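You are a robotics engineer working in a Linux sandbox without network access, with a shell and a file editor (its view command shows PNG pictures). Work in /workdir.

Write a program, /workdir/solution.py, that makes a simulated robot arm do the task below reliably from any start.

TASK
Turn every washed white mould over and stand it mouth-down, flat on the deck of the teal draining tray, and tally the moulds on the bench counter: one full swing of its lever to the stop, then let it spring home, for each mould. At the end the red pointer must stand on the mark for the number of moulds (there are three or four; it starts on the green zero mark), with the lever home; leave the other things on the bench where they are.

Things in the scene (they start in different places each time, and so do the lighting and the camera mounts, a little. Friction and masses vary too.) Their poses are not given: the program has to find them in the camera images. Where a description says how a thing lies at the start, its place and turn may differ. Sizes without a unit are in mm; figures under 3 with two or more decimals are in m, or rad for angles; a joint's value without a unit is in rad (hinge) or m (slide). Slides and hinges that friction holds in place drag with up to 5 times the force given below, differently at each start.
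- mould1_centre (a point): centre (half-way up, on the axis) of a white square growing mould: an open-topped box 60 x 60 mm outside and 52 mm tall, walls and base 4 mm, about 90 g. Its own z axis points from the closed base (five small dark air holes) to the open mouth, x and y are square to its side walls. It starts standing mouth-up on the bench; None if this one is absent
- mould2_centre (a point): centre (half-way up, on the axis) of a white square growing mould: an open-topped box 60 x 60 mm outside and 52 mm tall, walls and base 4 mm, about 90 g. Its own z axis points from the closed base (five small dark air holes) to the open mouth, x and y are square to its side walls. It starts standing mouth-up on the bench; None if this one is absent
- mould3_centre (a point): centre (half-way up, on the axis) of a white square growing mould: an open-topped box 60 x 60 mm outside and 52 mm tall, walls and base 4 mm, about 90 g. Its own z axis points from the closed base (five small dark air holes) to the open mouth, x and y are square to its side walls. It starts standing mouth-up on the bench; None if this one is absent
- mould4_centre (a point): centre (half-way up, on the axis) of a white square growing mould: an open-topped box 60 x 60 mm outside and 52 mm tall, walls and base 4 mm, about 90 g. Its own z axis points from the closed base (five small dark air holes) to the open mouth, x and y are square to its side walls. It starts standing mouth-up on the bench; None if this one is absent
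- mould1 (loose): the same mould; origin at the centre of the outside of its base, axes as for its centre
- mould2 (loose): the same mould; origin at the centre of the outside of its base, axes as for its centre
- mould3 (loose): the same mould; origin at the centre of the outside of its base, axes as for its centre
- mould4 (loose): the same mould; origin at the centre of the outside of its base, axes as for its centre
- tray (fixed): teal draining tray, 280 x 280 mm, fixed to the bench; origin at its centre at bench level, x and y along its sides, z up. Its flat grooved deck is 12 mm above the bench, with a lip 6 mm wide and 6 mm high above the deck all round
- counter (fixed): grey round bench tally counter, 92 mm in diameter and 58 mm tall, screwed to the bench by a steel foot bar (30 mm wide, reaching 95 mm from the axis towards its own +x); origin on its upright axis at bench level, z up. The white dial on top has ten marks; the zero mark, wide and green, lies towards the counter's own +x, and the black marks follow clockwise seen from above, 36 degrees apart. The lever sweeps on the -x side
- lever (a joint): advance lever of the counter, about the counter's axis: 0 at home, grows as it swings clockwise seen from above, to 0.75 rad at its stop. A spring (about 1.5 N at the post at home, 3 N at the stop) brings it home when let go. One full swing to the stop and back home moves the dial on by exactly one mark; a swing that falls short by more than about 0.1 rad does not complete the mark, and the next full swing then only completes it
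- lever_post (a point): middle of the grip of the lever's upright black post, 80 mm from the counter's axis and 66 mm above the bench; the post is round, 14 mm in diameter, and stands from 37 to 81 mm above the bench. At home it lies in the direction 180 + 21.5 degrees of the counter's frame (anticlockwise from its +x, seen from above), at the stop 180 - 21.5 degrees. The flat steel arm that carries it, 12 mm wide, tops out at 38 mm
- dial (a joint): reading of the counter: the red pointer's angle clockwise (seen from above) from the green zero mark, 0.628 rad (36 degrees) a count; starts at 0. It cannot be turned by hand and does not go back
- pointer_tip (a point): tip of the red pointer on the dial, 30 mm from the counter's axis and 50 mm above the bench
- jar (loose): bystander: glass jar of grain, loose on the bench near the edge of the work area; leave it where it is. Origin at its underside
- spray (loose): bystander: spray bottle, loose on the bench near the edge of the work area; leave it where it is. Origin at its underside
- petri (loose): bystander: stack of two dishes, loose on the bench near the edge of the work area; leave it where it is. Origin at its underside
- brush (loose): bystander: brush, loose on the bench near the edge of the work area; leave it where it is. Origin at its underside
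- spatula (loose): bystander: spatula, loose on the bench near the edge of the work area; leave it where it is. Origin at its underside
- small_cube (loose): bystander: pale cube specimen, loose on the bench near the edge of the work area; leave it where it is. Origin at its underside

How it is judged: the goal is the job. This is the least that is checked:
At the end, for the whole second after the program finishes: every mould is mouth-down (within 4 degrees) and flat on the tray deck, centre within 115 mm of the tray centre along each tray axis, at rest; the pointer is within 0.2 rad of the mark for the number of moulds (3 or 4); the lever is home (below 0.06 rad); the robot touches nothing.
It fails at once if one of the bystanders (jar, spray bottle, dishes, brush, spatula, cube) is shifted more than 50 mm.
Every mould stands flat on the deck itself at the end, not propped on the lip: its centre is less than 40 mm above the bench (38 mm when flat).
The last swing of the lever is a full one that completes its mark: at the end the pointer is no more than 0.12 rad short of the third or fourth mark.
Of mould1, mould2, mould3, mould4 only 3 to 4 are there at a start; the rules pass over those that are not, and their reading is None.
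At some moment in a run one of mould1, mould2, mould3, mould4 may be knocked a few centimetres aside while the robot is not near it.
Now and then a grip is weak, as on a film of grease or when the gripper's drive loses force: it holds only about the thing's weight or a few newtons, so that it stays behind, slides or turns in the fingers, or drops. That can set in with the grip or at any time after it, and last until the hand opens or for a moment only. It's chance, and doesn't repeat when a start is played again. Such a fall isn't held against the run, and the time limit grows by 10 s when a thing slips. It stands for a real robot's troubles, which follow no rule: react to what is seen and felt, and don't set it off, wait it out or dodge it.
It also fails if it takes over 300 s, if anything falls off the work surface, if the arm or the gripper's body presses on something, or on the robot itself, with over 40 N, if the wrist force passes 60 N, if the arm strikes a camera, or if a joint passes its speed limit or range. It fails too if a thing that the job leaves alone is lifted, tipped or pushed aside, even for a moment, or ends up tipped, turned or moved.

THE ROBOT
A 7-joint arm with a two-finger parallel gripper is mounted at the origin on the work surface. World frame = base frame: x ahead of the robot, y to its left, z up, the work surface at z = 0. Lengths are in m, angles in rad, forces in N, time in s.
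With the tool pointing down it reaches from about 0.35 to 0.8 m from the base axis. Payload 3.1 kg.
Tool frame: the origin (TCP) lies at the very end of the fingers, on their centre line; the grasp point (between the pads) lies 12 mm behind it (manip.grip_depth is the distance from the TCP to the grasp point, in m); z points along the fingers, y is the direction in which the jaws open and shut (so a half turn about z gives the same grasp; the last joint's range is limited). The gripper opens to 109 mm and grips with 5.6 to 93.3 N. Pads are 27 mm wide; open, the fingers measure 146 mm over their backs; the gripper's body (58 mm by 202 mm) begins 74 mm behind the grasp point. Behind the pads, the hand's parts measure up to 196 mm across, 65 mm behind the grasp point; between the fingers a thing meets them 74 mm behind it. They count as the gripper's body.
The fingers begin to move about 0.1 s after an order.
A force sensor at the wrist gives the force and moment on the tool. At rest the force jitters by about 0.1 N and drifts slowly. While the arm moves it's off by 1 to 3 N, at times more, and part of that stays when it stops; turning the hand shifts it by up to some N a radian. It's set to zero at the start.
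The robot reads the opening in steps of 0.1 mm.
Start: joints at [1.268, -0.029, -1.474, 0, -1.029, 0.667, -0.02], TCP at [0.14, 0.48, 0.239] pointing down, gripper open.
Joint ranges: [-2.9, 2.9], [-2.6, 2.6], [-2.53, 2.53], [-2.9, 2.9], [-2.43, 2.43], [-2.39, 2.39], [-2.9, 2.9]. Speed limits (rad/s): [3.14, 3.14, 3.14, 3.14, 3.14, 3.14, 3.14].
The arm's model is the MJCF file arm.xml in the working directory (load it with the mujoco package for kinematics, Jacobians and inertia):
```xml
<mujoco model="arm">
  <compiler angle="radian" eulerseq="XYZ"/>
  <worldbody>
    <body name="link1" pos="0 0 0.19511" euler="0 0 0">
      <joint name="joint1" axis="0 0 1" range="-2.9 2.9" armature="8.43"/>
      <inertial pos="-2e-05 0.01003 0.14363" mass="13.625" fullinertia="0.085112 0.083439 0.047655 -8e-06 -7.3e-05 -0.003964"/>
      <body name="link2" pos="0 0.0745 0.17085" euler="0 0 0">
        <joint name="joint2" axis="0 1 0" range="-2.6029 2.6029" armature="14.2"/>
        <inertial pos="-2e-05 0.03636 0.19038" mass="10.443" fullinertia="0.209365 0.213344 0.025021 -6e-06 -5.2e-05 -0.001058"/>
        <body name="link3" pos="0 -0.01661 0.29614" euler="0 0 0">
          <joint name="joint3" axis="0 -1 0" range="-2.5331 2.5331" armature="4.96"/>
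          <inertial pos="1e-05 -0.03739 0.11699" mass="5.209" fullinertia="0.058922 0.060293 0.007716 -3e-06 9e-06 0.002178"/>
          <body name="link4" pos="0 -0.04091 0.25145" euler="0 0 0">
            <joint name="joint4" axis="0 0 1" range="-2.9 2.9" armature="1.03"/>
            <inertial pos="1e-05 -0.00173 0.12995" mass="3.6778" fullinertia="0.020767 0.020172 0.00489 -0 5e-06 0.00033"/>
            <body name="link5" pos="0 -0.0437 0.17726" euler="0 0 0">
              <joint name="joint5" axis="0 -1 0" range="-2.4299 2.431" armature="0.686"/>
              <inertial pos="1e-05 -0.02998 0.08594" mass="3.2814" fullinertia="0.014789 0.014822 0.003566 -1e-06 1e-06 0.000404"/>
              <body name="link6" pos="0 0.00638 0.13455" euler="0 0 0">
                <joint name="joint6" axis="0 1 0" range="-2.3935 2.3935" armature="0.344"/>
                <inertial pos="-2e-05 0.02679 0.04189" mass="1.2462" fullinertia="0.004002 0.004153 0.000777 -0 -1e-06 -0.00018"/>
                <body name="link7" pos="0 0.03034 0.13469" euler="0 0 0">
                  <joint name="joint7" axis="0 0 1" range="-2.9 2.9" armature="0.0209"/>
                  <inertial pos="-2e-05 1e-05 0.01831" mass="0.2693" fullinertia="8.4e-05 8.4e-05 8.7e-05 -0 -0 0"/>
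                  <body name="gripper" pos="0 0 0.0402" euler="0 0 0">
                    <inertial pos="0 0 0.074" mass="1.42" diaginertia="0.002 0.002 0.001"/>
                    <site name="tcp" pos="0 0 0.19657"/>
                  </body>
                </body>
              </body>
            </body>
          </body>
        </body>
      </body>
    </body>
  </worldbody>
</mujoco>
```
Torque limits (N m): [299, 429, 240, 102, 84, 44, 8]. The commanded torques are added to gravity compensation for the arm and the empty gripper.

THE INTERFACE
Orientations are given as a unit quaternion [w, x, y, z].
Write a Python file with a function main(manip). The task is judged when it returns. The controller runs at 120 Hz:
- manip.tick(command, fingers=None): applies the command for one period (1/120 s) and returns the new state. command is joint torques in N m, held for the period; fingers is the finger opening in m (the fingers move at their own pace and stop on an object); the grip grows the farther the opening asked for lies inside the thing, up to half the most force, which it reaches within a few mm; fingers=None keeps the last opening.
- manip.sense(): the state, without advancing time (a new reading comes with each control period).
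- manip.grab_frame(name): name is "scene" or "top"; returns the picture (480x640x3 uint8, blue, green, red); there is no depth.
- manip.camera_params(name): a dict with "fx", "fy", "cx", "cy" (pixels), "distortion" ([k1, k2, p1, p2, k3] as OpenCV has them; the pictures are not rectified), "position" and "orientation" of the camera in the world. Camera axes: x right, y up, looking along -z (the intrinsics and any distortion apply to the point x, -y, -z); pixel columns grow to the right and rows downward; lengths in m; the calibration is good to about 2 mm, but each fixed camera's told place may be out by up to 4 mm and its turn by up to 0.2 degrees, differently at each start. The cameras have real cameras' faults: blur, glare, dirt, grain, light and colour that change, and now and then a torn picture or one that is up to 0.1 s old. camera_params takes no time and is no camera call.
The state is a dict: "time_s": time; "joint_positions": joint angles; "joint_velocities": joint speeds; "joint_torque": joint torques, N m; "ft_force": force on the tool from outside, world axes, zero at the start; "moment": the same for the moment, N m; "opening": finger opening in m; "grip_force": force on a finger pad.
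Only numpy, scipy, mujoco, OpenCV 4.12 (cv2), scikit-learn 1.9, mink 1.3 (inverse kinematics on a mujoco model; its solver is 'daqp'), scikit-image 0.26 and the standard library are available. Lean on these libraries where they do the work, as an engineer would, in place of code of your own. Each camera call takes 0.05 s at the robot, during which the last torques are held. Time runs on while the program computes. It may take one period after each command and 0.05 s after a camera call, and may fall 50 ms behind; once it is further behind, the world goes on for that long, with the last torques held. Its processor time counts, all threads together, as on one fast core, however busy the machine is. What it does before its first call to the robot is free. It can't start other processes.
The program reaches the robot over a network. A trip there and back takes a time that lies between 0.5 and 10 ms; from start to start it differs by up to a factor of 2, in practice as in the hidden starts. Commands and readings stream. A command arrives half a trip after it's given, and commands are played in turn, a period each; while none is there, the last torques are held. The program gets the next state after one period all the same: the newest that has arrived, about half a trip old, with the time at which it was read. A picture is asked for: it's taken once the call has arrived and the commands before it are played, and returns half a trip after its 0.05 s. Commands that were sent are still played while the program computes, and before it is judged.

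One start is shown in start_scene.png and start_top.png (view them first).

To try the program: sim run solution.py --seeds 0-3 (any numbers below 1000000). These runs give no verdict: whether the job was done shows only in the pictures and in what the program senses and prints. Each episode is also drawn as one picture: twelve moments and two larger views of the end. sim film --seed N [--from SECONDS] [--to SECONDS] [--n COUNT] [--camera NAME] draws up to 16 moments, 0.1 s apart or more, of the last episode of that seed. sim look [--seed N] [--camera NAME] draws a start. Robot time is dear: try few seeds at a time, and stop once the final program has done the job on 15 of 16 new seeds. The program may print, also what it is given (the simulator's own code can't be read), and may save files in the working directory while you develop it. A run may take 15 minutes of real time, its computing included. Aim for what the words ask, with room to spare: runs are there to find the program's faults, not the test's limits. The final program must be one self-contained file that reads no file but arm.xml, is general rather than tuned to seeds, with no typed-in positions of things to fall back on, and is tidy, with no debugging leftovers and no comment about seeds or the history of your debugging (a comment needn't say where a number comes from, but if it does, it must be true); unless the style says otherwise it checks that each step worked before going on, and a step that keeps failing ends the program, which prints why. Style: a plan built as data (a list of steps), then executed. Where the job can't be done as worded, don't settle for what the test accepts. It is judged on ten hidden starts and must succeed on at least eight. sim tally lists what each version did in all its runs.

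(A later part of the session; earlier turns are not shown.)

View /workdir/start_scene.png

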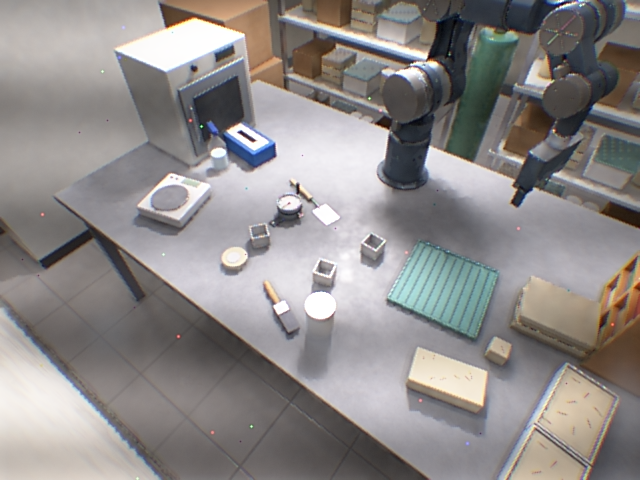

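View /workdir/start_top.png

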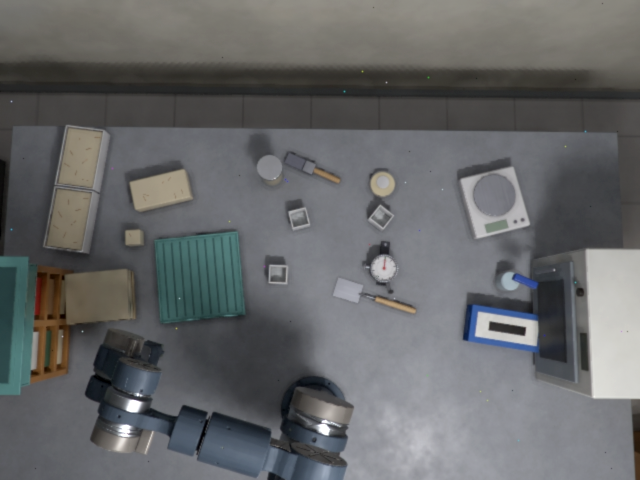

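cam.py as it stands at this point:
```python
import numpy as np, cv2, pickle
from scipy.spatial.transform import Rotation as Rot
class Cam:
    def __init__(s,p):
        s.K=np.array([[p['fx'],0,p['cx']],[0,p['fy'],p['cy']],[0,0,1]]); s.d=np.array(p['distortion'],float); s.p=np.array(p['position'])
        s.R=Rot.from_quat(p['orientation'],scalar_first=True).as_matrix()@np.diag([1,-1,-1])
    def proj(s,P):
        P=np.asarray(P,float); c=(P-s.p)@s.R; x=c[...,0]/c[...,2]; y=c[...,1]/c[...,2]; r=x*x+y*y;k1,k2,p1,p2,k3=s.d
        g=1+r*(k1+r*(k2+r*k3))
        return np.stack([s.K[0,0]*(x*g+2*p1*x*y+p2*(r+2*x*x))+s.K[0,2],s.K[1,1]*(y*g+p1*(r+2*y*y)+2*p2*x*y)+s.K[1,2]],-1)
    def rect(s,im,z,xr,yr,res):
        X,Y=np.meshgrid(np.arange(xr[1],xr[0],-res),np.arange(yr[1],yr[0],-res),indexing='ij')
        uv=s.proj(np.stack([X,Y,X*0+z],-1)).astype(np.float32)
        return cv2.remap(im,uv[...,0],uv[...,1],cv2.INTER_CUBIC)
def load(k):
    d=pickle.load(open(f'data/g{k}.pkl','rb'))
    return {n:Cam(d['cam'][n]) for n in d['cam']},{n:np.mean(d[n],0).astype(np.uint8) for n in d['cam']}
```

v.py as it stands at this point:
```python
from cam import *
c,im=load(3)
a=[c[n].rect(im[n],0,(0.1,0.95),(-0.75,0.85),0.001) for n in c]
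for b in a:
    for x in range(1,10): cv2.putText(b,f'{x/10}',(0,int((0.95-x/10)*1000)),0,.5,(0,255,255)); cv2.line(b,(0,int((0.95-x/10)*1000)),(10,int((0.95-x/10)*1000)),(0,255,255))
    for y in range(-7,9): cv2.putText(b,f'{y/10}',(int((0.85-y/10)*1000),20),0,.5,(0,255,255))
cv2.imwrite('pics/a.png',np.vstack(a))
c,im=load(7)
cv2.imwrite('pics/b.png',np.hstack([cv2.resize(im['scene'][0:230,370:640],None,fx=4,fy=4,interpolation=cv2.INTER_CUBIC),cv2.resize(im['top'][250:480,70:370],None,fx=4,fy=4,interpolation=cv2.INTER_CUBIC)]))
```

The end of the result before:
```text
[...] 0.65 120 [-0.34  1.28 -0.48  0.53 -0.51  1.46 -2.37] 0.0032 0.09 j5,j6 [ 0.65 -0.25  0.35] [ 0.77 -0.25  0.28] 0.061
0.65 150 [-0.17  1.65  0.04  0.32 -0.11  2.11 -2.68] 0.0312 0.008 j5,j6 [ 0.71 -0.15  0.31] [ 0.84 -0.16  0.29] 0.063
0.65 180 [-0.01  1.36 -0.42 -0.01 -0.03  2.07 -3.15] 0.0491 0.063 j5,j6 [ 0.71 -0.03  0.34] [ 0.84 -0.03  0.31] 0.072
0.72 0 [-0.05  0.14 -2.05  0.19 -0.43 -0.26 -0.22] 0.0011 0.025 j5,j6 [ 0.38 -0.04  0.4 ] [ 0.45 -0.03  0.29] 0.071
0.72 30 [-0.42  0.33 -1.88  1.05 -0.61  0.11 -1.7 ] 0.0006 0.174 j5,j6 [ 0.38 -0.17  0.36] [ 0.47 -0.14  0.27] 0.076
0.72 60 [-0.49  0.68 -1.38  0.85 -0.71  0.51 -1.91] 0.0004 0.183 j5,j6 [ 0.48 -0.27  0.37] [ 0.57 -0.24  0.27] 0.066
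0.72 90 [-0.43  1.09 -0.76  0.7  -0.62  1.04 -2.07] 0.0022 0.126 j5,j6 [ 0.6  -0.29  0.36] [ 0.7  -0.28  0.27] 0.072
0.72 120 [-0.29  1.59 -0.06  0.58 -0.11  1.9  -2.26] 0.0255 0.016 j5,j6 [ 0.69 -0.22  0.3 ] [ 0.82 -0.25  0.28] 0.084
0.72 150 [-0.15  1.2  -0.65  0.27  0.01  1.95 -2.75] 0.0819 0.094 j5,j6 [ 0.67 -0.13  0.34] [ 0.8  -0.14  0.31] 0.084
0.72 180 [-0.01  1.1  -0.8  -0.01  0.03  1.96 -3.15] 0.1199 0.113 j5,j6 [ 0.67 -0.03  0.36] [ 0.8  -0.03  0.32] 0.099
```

```bash
cd /workdir; cat > p1.py <<'E'
from cam import *
import time
from scipy import ndimage as ndi
XR,YR,RES=(0.2,0.9),(-0.55,0.62),0.002
def lines(cam,im,z):
    g=cam.rect(im.astype(np.float32),z,XR,YR,RES)
    g=np.log(np.maximum(g,0)+15).mean(2)
    g=cv2.GaussianBlur(g,(0,0),0.7)
    gx,gy=np.gradient(g)
    return [cv2.GaussianBlur(a,(0,0),1.0) for a in (gx*gx,gx*gy,gy*gy)]
def resp(T,a,g0=0.012):
    return (np.cos(2*a)*(T[0]-T[2])+2*np.sin(2*a)*T[1])/(T[0]+T[2]+g0**2)
def dense(T,pts,angs):
    H,W=T[0].shape;S=np.zeros((H,W),np.float32);c={}
    for p,a in zip(pts,angs):
        k=round(a%np.pi,3)
        if k not in c: c[k]=np.pad(resp(T,a).astype(np.float32),40)
        i,j=np.round(-p/RES).astype(int)+40
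        S+=c[k][i:i+H,j:j+W]
    return S/len(pts)
def square(h,yaw):
    P=[];A=[]
    for k in range(4):
        a=yaw+k*np.pi/2;n=np.array([np.cos(a),np.sin(a)]);t=np.array([-n[1],n[0]])
        for s in np.linspace(-.75,.75,7):P.append(h*(n+s*t));A.append(a)
    return P,A
def circle(r):
    A=np.arange(32)*np.pi/16
    return r*np.c_[np.cos(A),np.sin(A)],A
def peaks(S,n):
    S=S.copy();o=[]
    for _ in range(n):
        i,j=np.unravel_index(S.argmax(),S.shape);o.append((round(XR[1]-i*RES,3),round(YR[1]-j*RES,3),round(float(S[i,j]),2)));S[max(0,i-25):i+25,max(0,j-25):j+25]=-1
    return o
for k in range(12):
    c,im=load(k);print(k)
    for n in c:
        t=time.time()
        T=lines(c[n],im[n],.052)
        S=np.max([dense(T,*square(.028,y)) for y in np.arange(12)*np.pi/24],0)
        print(' ',n,peaks(S,6),round(time.time()-t,2))
        print('    jar',peaks(dense(lines(c[n],im[n],.11),*circle(.041)),3),'ctr',peaks(dense(lines(c[n],im[n],.052),*circle(.038)),3))
E
python p1.py
cat > v.py <<'E'
from cam import *
rows=[]
for ks in (range(0,6),range(6,12)):
 for n in('top','scene'):
  row=[]
  for k in ks:
    c,im=load(k)
    a=c['top'].rect(im['top'],.05,(.35,.7),(-.5,-.2),.002).astype(np.float32); r=cv2.GaussianBlur((a[...,2]-a[...,1])/(a.sum(2)+50),(0,0),2.5); i,j=np.unravel_index(r.argmax(),r.shape);x,y=.7-i*.002,-.2-j*.002
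    b=c[n].rect(im[n],.05,(x-.125,x+.1251),(y-.1,y+.1001),.00067); row.append(cv2.resize(cv2.normalize(b,None,0,255,cv2.NORM_MINMAX),(300,375)))
  rows.append(np.hstack(row))
cv2.imwrite('pics/a.png',np.vstack(rows))
E
python v.py
```

View /workdir/pics/a.png

```text
0
  top [(np.float64(0.718), np.float64(-0.008), 0.95), (np.float64(0.61), np.float64(-0.17), 0.93), (np.float64(0.572), np.float64(-0.048), 0.9), (np.float64(0.442), np.float64(-0.224), 0.85), (np.float64(0.402), np.float64(0.482), 0.82), (np.float64(0.354), np.float64(-0.05), 0.69)] 0.12
    jar [(np.float64(0.704), np.float64(-0.202), 0.96), (np.float64(0.78), np.float64(0.188), 0.92), (np.float64(0.554), np.float64(-0.39), 0.79)] ctr [(np.float64(0.716), np.float64(-0.208), 0.93), (np.float64(0.796), np.float64(0.192), 0.82), (np.float64(0.564), np.float64(-0.4), 0.72)]
  scene [(np.float64(0.71), np.float64(-0.01), 0.91), (np.float64(0.43), np.float64(-0.226), 0.86), (np.float64(0.562), np.float64(-0.054), 0.84), (np.float64(0.392), np.float64(0.482), 0.83), (np.float64(0.602), np.float64(-0.176), 0.82), (np.float64(0.804), np.float64(0.192), 0.65)] 0.11
    jar [(np.float64(0.766), np.float64(0.178), 0.95), (np.float64(0.752), np.float64(-0.158), 0.91), (np.float64(0.592), np.float64(-0.338), 0.8)] ctr [(np.float64(0.726), np.float64(-0.194), 0.89), (np.float64(0.552), np.float64(-0.394), 0.83), (np.float64(0.738), np.float64(0.16), 0.76)]
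1
  top [(np.float64(0.44), np.float64(0.55), 0.89), (np.float64(0.55), np.float64(0.118), 0.83), (np.float64(0.562), np.float64(-0.14), 0.78), (np.float64(0.438), np.float64(-0.122), 0.76), (np.float64(0.298), np.float64(-0.028), 0.68), (np.float64(0.452), np.float64(-0.028), 0.66)] 0.11
    jar [(np.float64(0.702), np.float64(-0.218), 0.97), (np.float64(0.776), np.float64(0.172), 0.92), (np.float64(0.452), np.float64(-0.258), 0.7)] ctr [(np.float64(0.714), np.float64(-0.224), 0.95), (np.float64(0.79), np.float64(0.178), 0.83), (np.float64(0.452), np.float64(-0.268), 0.67)]
  scene [(np.float64(0.466), np.float64(-0.028), 0.88), (np.float64(0.452), np.float64(0.544), 0.86), (np.float64(0.566), np.float64(0.122), 0.84), (np.float64(0.582), np.float64(-0.144), 0.75), (np.float64(0.512), np.float64(0.538), 0.71), (np.float64(0.834), np.float64(0.044), 0.62)] 0.08
    jar [(np.float64(0.776), np.float64(0.16), 0.94), (np.float64(0.768), np.float64(-0.176), 0.94), (np.float64(0.512), np.float64(-0.228), 0.82)] ctr [(np.float64(0.74), np.float64(-0.214), 0.93), (np.float64(0.75), np.float64(0.142), 0.82), (np.float64(0.468), np.float64(-0.276), 0.77)]
2
  top [(np.float64(0.57), np.float64(-0.23), 0.95), (np.float64(0.516), np.float64(0.014), 0.95), (np.float64(0.708), np.float64(-0.066), 0.92), (np.float64(0.422), np.float64(0.504), 0.87), (np.float64(0.554), np.float64(-0.28), 0.73), (np.float64(0.498), np.float64(-0.04), 0.73)] 0.1
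    jar [(np.float64(0.772), np.float64(-0.17), 0.98), (np.float64(0.77), np.float64(0.162), 0.93), (np.float64(0.484), np.float64(-0.344), 0.78)] ctr [(np.float64(0.784), np.float64(-0.176), 0.96), (np.float64(0.784), np.float64(0.166), 0.84), (np.float64(0.488), np.float64(-0.358), 0.74)]
  scene [(np.float64(0.512), np.float64(0.018), 0.91), (np.float64(0.566), np.float64(-0.224), 0.9), (np.float64(0.706), np.float64(-0.062), 0.88), (np.float64(0.418), np.float64(0.508), 0.83), (np.float64(0.588), np.float64(-0.288), 0.64), (np.float64(0.78), np.float64(0.188), 0.57)] 0.11
    jar [(np.float64(0.754), np.float64(0.16), 0.94), (np.float64(0.82), np.float64(-0.118), 0.89), (np.float64(0.536), np.float64(-0.29), 0.78)] ctr [(np.float64(0.796), np.float64(-0.154), 0.92), (np.float64(0.492), np.float64(-0.338), 0.82), (np.float64(0.726), np.float64(0.14), 0.82)]
3
  top [(np.float64(0.496), np.float64(-0.192), 0.94), (np.float64(0.446), np.float64(-0.008), 0.94), (np.float64(0.418), np.float64(-0.114), 0.93), (np.float64(0.664), np.float64(-0.03), 0.93), (np.float64(0.388), np.float64(0.48), 0.84), (np.float64(0.46), np.float64(-0.242), 0.67)] 0.1
    jar [(np.float64(0.716), np.float64(-0.21), 0.97), (np.float64(0.78), np.float64(0.182), 0.97), (np.float64(0.584), np.float64(-0.294), 0.79)] ctr [(np.float64(0.728), np.float64(-0.216), 0.96), (np.float64(0.792), np.float64(0.188), 0.93), (np.float64(0.592), np.float64(-0.304), 0.79)]
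  scene [(np.float64(0.668), np.float64(-0.026), 0.89), (np.float64(0.418), np.float64(-0.112), 0.86), (np.float64(0.498), np.float64(-0.19), 0.86), (np.float64(0.446), np.float64(-0.004), 0.83), (np.float64(0.392), np.float64(0.486), 0.76), (np.float64(0.35), np.float64(-0.034), 0.66)] 0.11
    jar [(np.float64(0.772), np.float64(0.18), 0.92), (np.float64(0.774), np.float64(-0.16), 0.87), (np.float64(0.636), np.float64(-0.248), 0.77)] ctr [(np.float64(0.746), np.float64(-0.196), 0.9), (np.float64(0.742), np.float64(0.162), 0.81), (np.float64(0.598), np.float64(-0.294), 0.81)]
4
  top [(np.float64(0.628), np.float64(-0.08), 0.94), (np.float64(0.53), np.float64(-0.138), 0.94), (np.float64(0.54), np.float64(0.076), 0.92), (np.float64(0.68), np.float64(0.03), 0.91), (np.float64(0.79), np.float64(0.054), 0.61), (np.float64(0.37), np.float64(-0.07), 0.6)] 0.11
    jar [(np.float64(0.71), np.float64(-0.204), 0.96), (np.float64(0.79), np.float64(0.124), 0.95), (np.float64(0.55), np.float64(-0.308), 0.84)] ctr [(np.float64(0.724), np.float64(-0.21), 0.95), (np.float64(0.806), np.float64(0.128), 0.91), (np.float64(0.564), np.float64(-0.318), 0.79)]
  scene [(np.float64(0.628), np.float64(-0.076), 0.91), (np.float64(0.534), np.float64(-0.136), 0.86), (np.float64(0.54), np.float64(0.072), 0.79), (np.float64(0.684), np.float64(0.036), 0.74), (np.float64(0.414), np.float64(-0.018), 0.66), (np.float64(0.828), np.float64(0.154), 0.59)] 0.1
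    jar [(np.float64(0.786), np.float64(0.122), 0.95), (np.float64(0.772), np.float64(-0.152), 0.92), (np.float64(0.6), np.float64(-0.268), 0.76)] ctr [(np.float64(0.746), np.float64(-0.192), 0.91), (np.float64(0.564), np.float64(-0.316), 0.78), (np.float64(0.692), np.float64(-0.042), 0.68)]
5
  top [(np.float64(0.592), np.float64(-0.01), 0.95), (np.float64(0.486), np.float64(0.082), 0.95), (np.float64(0.462), np.float64(-0.104), 0.95), (np.float64(0.636), np.float64(-0.174), 0.94), (np.float64(0.36), np.float64(0.538), 0.83), (np.float64(0.816), np.float64(0.152), 0.55)] 0.11
    jar [(np.float64(0.708), np.float64(-0.222), 0.97), (np.float64(0.794), np.float64(0.222), 0.91), (np.float64(0.438), np.float64(-0.432), 0.82)] ctr [(np.float64(0.72), np.float64(-0.228), 0.95), (np.float64(0.81), np.float64(0.228), 0.85), (np.float64(0.44), np.float64(-0.446), 0.79)]
  scene [(np.float64(0.488), np.float64(0.078), 0.91), (np.float64(0.596), np.float64(-0.01), 0.91), (np.float64(0.638), np.float64(-0.18), 0.88), (np.float64(0.462), np.float64(-0.11), 0.88), (np.float64(0.364), np.float64(0.536), 0.85), (np.float64(0.666), np.float64(-0.128), 0.62)] 0.1
    jar [(np.float64(0.79), np.float64(0.216), 0.9), (np.float64(0.768), np.float64(-0.178), 0.85), (np.float64(0.49), np.float64(-0.388), 0.72)] ctr [(np.float64(0.742), np.float64(-0.216), 0.86), (np.float64(0.444), np.float64(-0.444), 0.8), (np.float64(0.764), np.float64(0.2), 0.74)]
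6
  top [(np.float64(0.644), np.float64(-0.208), 0.95), (np.float64(0.43), np.float64(0.454), 0.9), (np.float64(0.552), np.float64(-0.244), 0.89), (np.float64(0.678), np.float64(-0.056), 0.74), (np.float64(0.368), np.float64(-0.096), 0.72), (np.float64(0.586), np.float64(-0.464), 0.61)] 0.11
    jar [(np.float64(0.738), np.float64(-0.18), 0.96), (np.float64(0.816), np.float64(0.152), 0.95), (np.float64(0.518), np.float64(-0.432), 0.85)] ctr [(np.float64(0.75), np.float64(-0.184), 0.92), (np.float64(0.832), np.float64(0.158), 0.9), (np.float64(0.524), np.float64(-0.444), 0.83)]
  scene [(np.float64(0.65), np.float64(-0.21), 0.8), (np.float64(0.438), np.float64(0.46), 0.78), (np.float64(0.562), np.float64(-0.24), 0.68), (np.float64(0.68), np.float64(-0.048), 0.67), (np.float64(0.616), np.float64(-0.428), 0.65), (np.float64(0.412), np.float64(-0.068), 0.63)] 0.1
    jar [(np.float64(0.814), np.float64(0.152), 0.97), (np.float64(0.798), np.float64(-0.128), 0.92), (np.float64(0.568), np.float64(-0.382), 0.79)] ctr [(np.float64(0.774), np.float64(-0.166), 0.93), (np.float64(0.526), np.float64(-0.438), 0.8), (np.float64(0.79), np.float64(0.134), 0.78)]
7
  top [(np.float64(0.64), np.float64(0.058), 0.95), (np.float64(0.47), np.float64(-0.192), 0.95), (np.float64(0.646), np.float64(-0.206), 0.93), (np.float64(0.562), np.float64(-0.016), 0.91), (np.float64(0.442), np.float64(0.476), 0.88), (np.float64(0.416), np.float64(-0.208), 0.72)] 0.1
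    jar [(np.float64(0.812), np.float64(0.124), 0.98), (np.float64(0.724), np.float64(-0.26), 0.97), (np.float64(0.46), np.float64(-0.388), 0.81)] ctr [(np.float64(0.738), np.float64(-0.268), 0.97), (np.float64(0.828), np.float64(0.128), 0.96), (np.float64(0.462), np.float64(-0.406), 0.69)]
  scene [(np.float64(0.464), np.float64(-0.188), 0.9), (np.float64(0.638), np.float64(0.062), 0.9), (np.float64(0.644), np.float64(-0.206), 0.88), (np.float64(0.56), np.float64(-0.014), 0.85), (np.float64(0.516), np.float64(-0.154), 0.76), (np.float64(0.442), np.float64(0.484), 0.75)] 0.08
    jar [(np.float64(0.778), np.float64(-0.208), 0.89), (np.float64(0.802), np.float64(0.124), 0.84), (np.float64(0.504), np.float64(-0.346), 0.74)] ctr [(np.float64(0.752), np.float64(-0.248), 0.91), (np.float64(0.462), np.float64(-0.398), 0.83), (np.float64(0.776), np.float64(0.1), 0.67)]
8
  top [(np.float64(0.474), np.float64(-0.146), 0.96), (np.float64(0.444), np.float64(0.034), 0.95), (np.float64(0.63), np.float64(-0.214), 0.94), (np.float64(0.558), np.float64(-0.042), 0.93), (np.float64(0.448), np.float64(0.488), 0.89), (np.float64(0.808), np.float64(0.06), 0.66)] 0.1
    jar [(np.float64(0.724), np.float64(-0.222), 0.97), (np.float64(0.832), np.float64(0.134), 0.96), (np.float64(0.502), np.float64(-0.38), 0.84)] ctr [(np.float64(0.736), np.float64(-0.228), 0.96), (np.float64(0.846), np.float64(0.138), 0.93), (np.float64(0.512), np.float64(-0.392), 0.77)]
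  scene [(np.float64(0.482), np.float64(-0.144), 0.88), (np.float64(0.45), np.float64(0.036), 0.87), (np.float64(0.634), np.float64(-0.208), 0.86), (np.float64(0.566), np.float64(-0.04), 0.85), (np.float64(0.456), np.float64(0.49), 0.83), (np.float64(0.566), np.float64(-0.352), 0.67)] 0.09
    jar [(np.float64(0.788), np.float64(-0.17), 0.86), (np.float64(0.826), np.float64(0.132), 0.85), (np.float64(0.552), np.float64(-0.344), 0.76)] ctr [(np.float64(0.76), np.float64(-0.21), 0.84), (np.float64(0.514), np.float64(-0.388), 0.75), (np.float64(0.448), np.float64(0.04), 0.54)]
9
  top [(np.float64(0.56), np.float64(-0.17), 0.93), (np.float64(0.638), np.float64(-0.064), 0.93), (np.float64(0.5), np.float64(-0.03), 0.91), (np.float64(0.408), np.float64(0.522), 0.76), (np.float64(0.356), np.float64(-0.07), 0.66), (np.float64(0.772), np.float64(0.064), 0.59)] 0.12
    jar [(np.float64(0.708), np.float64(-0.218), 0.96), (np.float64(0.774), np.float64(0.148), 0.87), (np.float64(0.468), np.float64(-0.408), 0.8)] ctr [(np.float64(0.72), np.float64(-0.224), 0.93), (np.float64(0.788), np.float64(0.152), 0.75), (np.float64(0.474), np.float64(-0.434), 0.71)]
  scene [(np.float64(0.404), np.float64(0.526), 0.87), (np.float64(0.632), np.float64(-0.062), 0.85), (np.float64(0.558), np.float64(-0.166), 0.85), (np.float64(0.5), np.float64(-0.024), 0.83), (np.float64(0.798), np.float64(0.156), 0.63), (np.float64(0.518), np.float64(-0.37), 0.59)] 0.09
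    jar [(np.float64(0.764), np.float64(-0.164), 0.89), (np.float64(0.76), np.float64(0.146), 0.86), (np.float64(0.52), np.float64(-0.358), 0.78)] ctr [(np.float64(0.736), np.float64(-0.202), 0.83), (np.float64(0.474), np.float64(-0.416), 0.83), (np.float64(0.732), np.float64(0.122), 0.65)]
10
  top [(np.float64(0.432), np.float64(0.074), 0.85), (np.float64(0.59), np.float64(-0.136), 0.83), (np.float64(0.554), np.float64(0.098), 0.83), (np.float64(0.43), np.float64(-0.046), 0.75), (np.float64(0.764), np.float64(0.068), 0.62), (np.float64(0.304), np.float64(-0.064), 0.57)] 0.15
    jar [(np.float64(0.756), np.float64(-0.182), 0.96), (np.float64(0.782), np.float64(0.162), 0.91), (np.float64(0.624), np.float64(-0.28), 0.86)] ctr [(np.float64(0.77), np.float64(-0.186), 0.93), (np.float64(0.798), np.float64(0.166), 0.85), (np.float64(0.634), np.float64(-0.29), 0.79)]
  scene [(np.float64(0.436), np.float64(0.078), 0.86), (np.float64(0.432), np.float64(-0.044), 0.84), (np.float64(0.602), np.float64(-0.138), 0.7), (np.float64(0.352), np.float64(-0.016), 0.6), (np.float64(0.6), np.float64(0.134), 0.58), (np.float64(0.37), np.float64(0.28), 0.52)] 0.09
    jar [(np.float64(0.778), np.float64(0.16), 0.96), (np.float64(0.816), np.float64(-0.132), 0.9), (np.float64(0.676), np.float64(-0.238), 0.79)] ctr [(np.float64(0.792), np.float64(-0.168), 0.93), (np.float64(0.752), np.float64(0.14), 0.85), (np.float64(0.642), np.float64(-0.288), 0.8)]
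11
  top [(np.float64(0.444), np.float64(0.114), 0.93), (np.float64(0.578), np.float64(0.056), 0.92), (np.float64(0.552), np.float64(-0.086), 0.91), (np.float64(0.494), np.float64(-0.186), 0.89), (np.float64(0.374), np.float64(0.536), 0.86), (np.float64(0.804), np.float64(0.07), 0.63)] 0.08
    jar [(np.float64(0.746), np.float64(-0.206), 0.94), (np.float64(0.77), np.float64(0.196), 0.89), (np.float64(0.588), np.float64(-0.272), 0.76)] ctr [(np.float64(0.76), np.float64(-0.212), 0.88), (np.float64(0.784), np.float64(0.202), 0.8), (np.float64(0.596), np.float64(-0.28), 0.76)]
  scene [(np.float64(0.584), np.float64(0.056), 0.91), (np.float64(0.452), np.float64(0.114), 0.91), (np.float64(0.56), np.float64(-0.09), 0.86), (np.float64(0.5), np.float64(-0.186), 0.85), (np.float64(0.632), np.float64(-0.04), 0.83), (np.float64(0.38), np.float64(0.538), 0.83)] 0.08
    jar [(np.float64(0.766), np.float64(0.192), 0.96), (np.float64(0.808), np.float64(-0.158), 0.9), (np.float64(0.628), np.float64(-0.238), 0.76)] ctr [(np.float64(0.782), np.float64(-0.196), 0.93), (np.float64(0.6), np.float64(-0.278), 0.74), (np.float64(0.74), np.float64(0.172), 0.73)]
```

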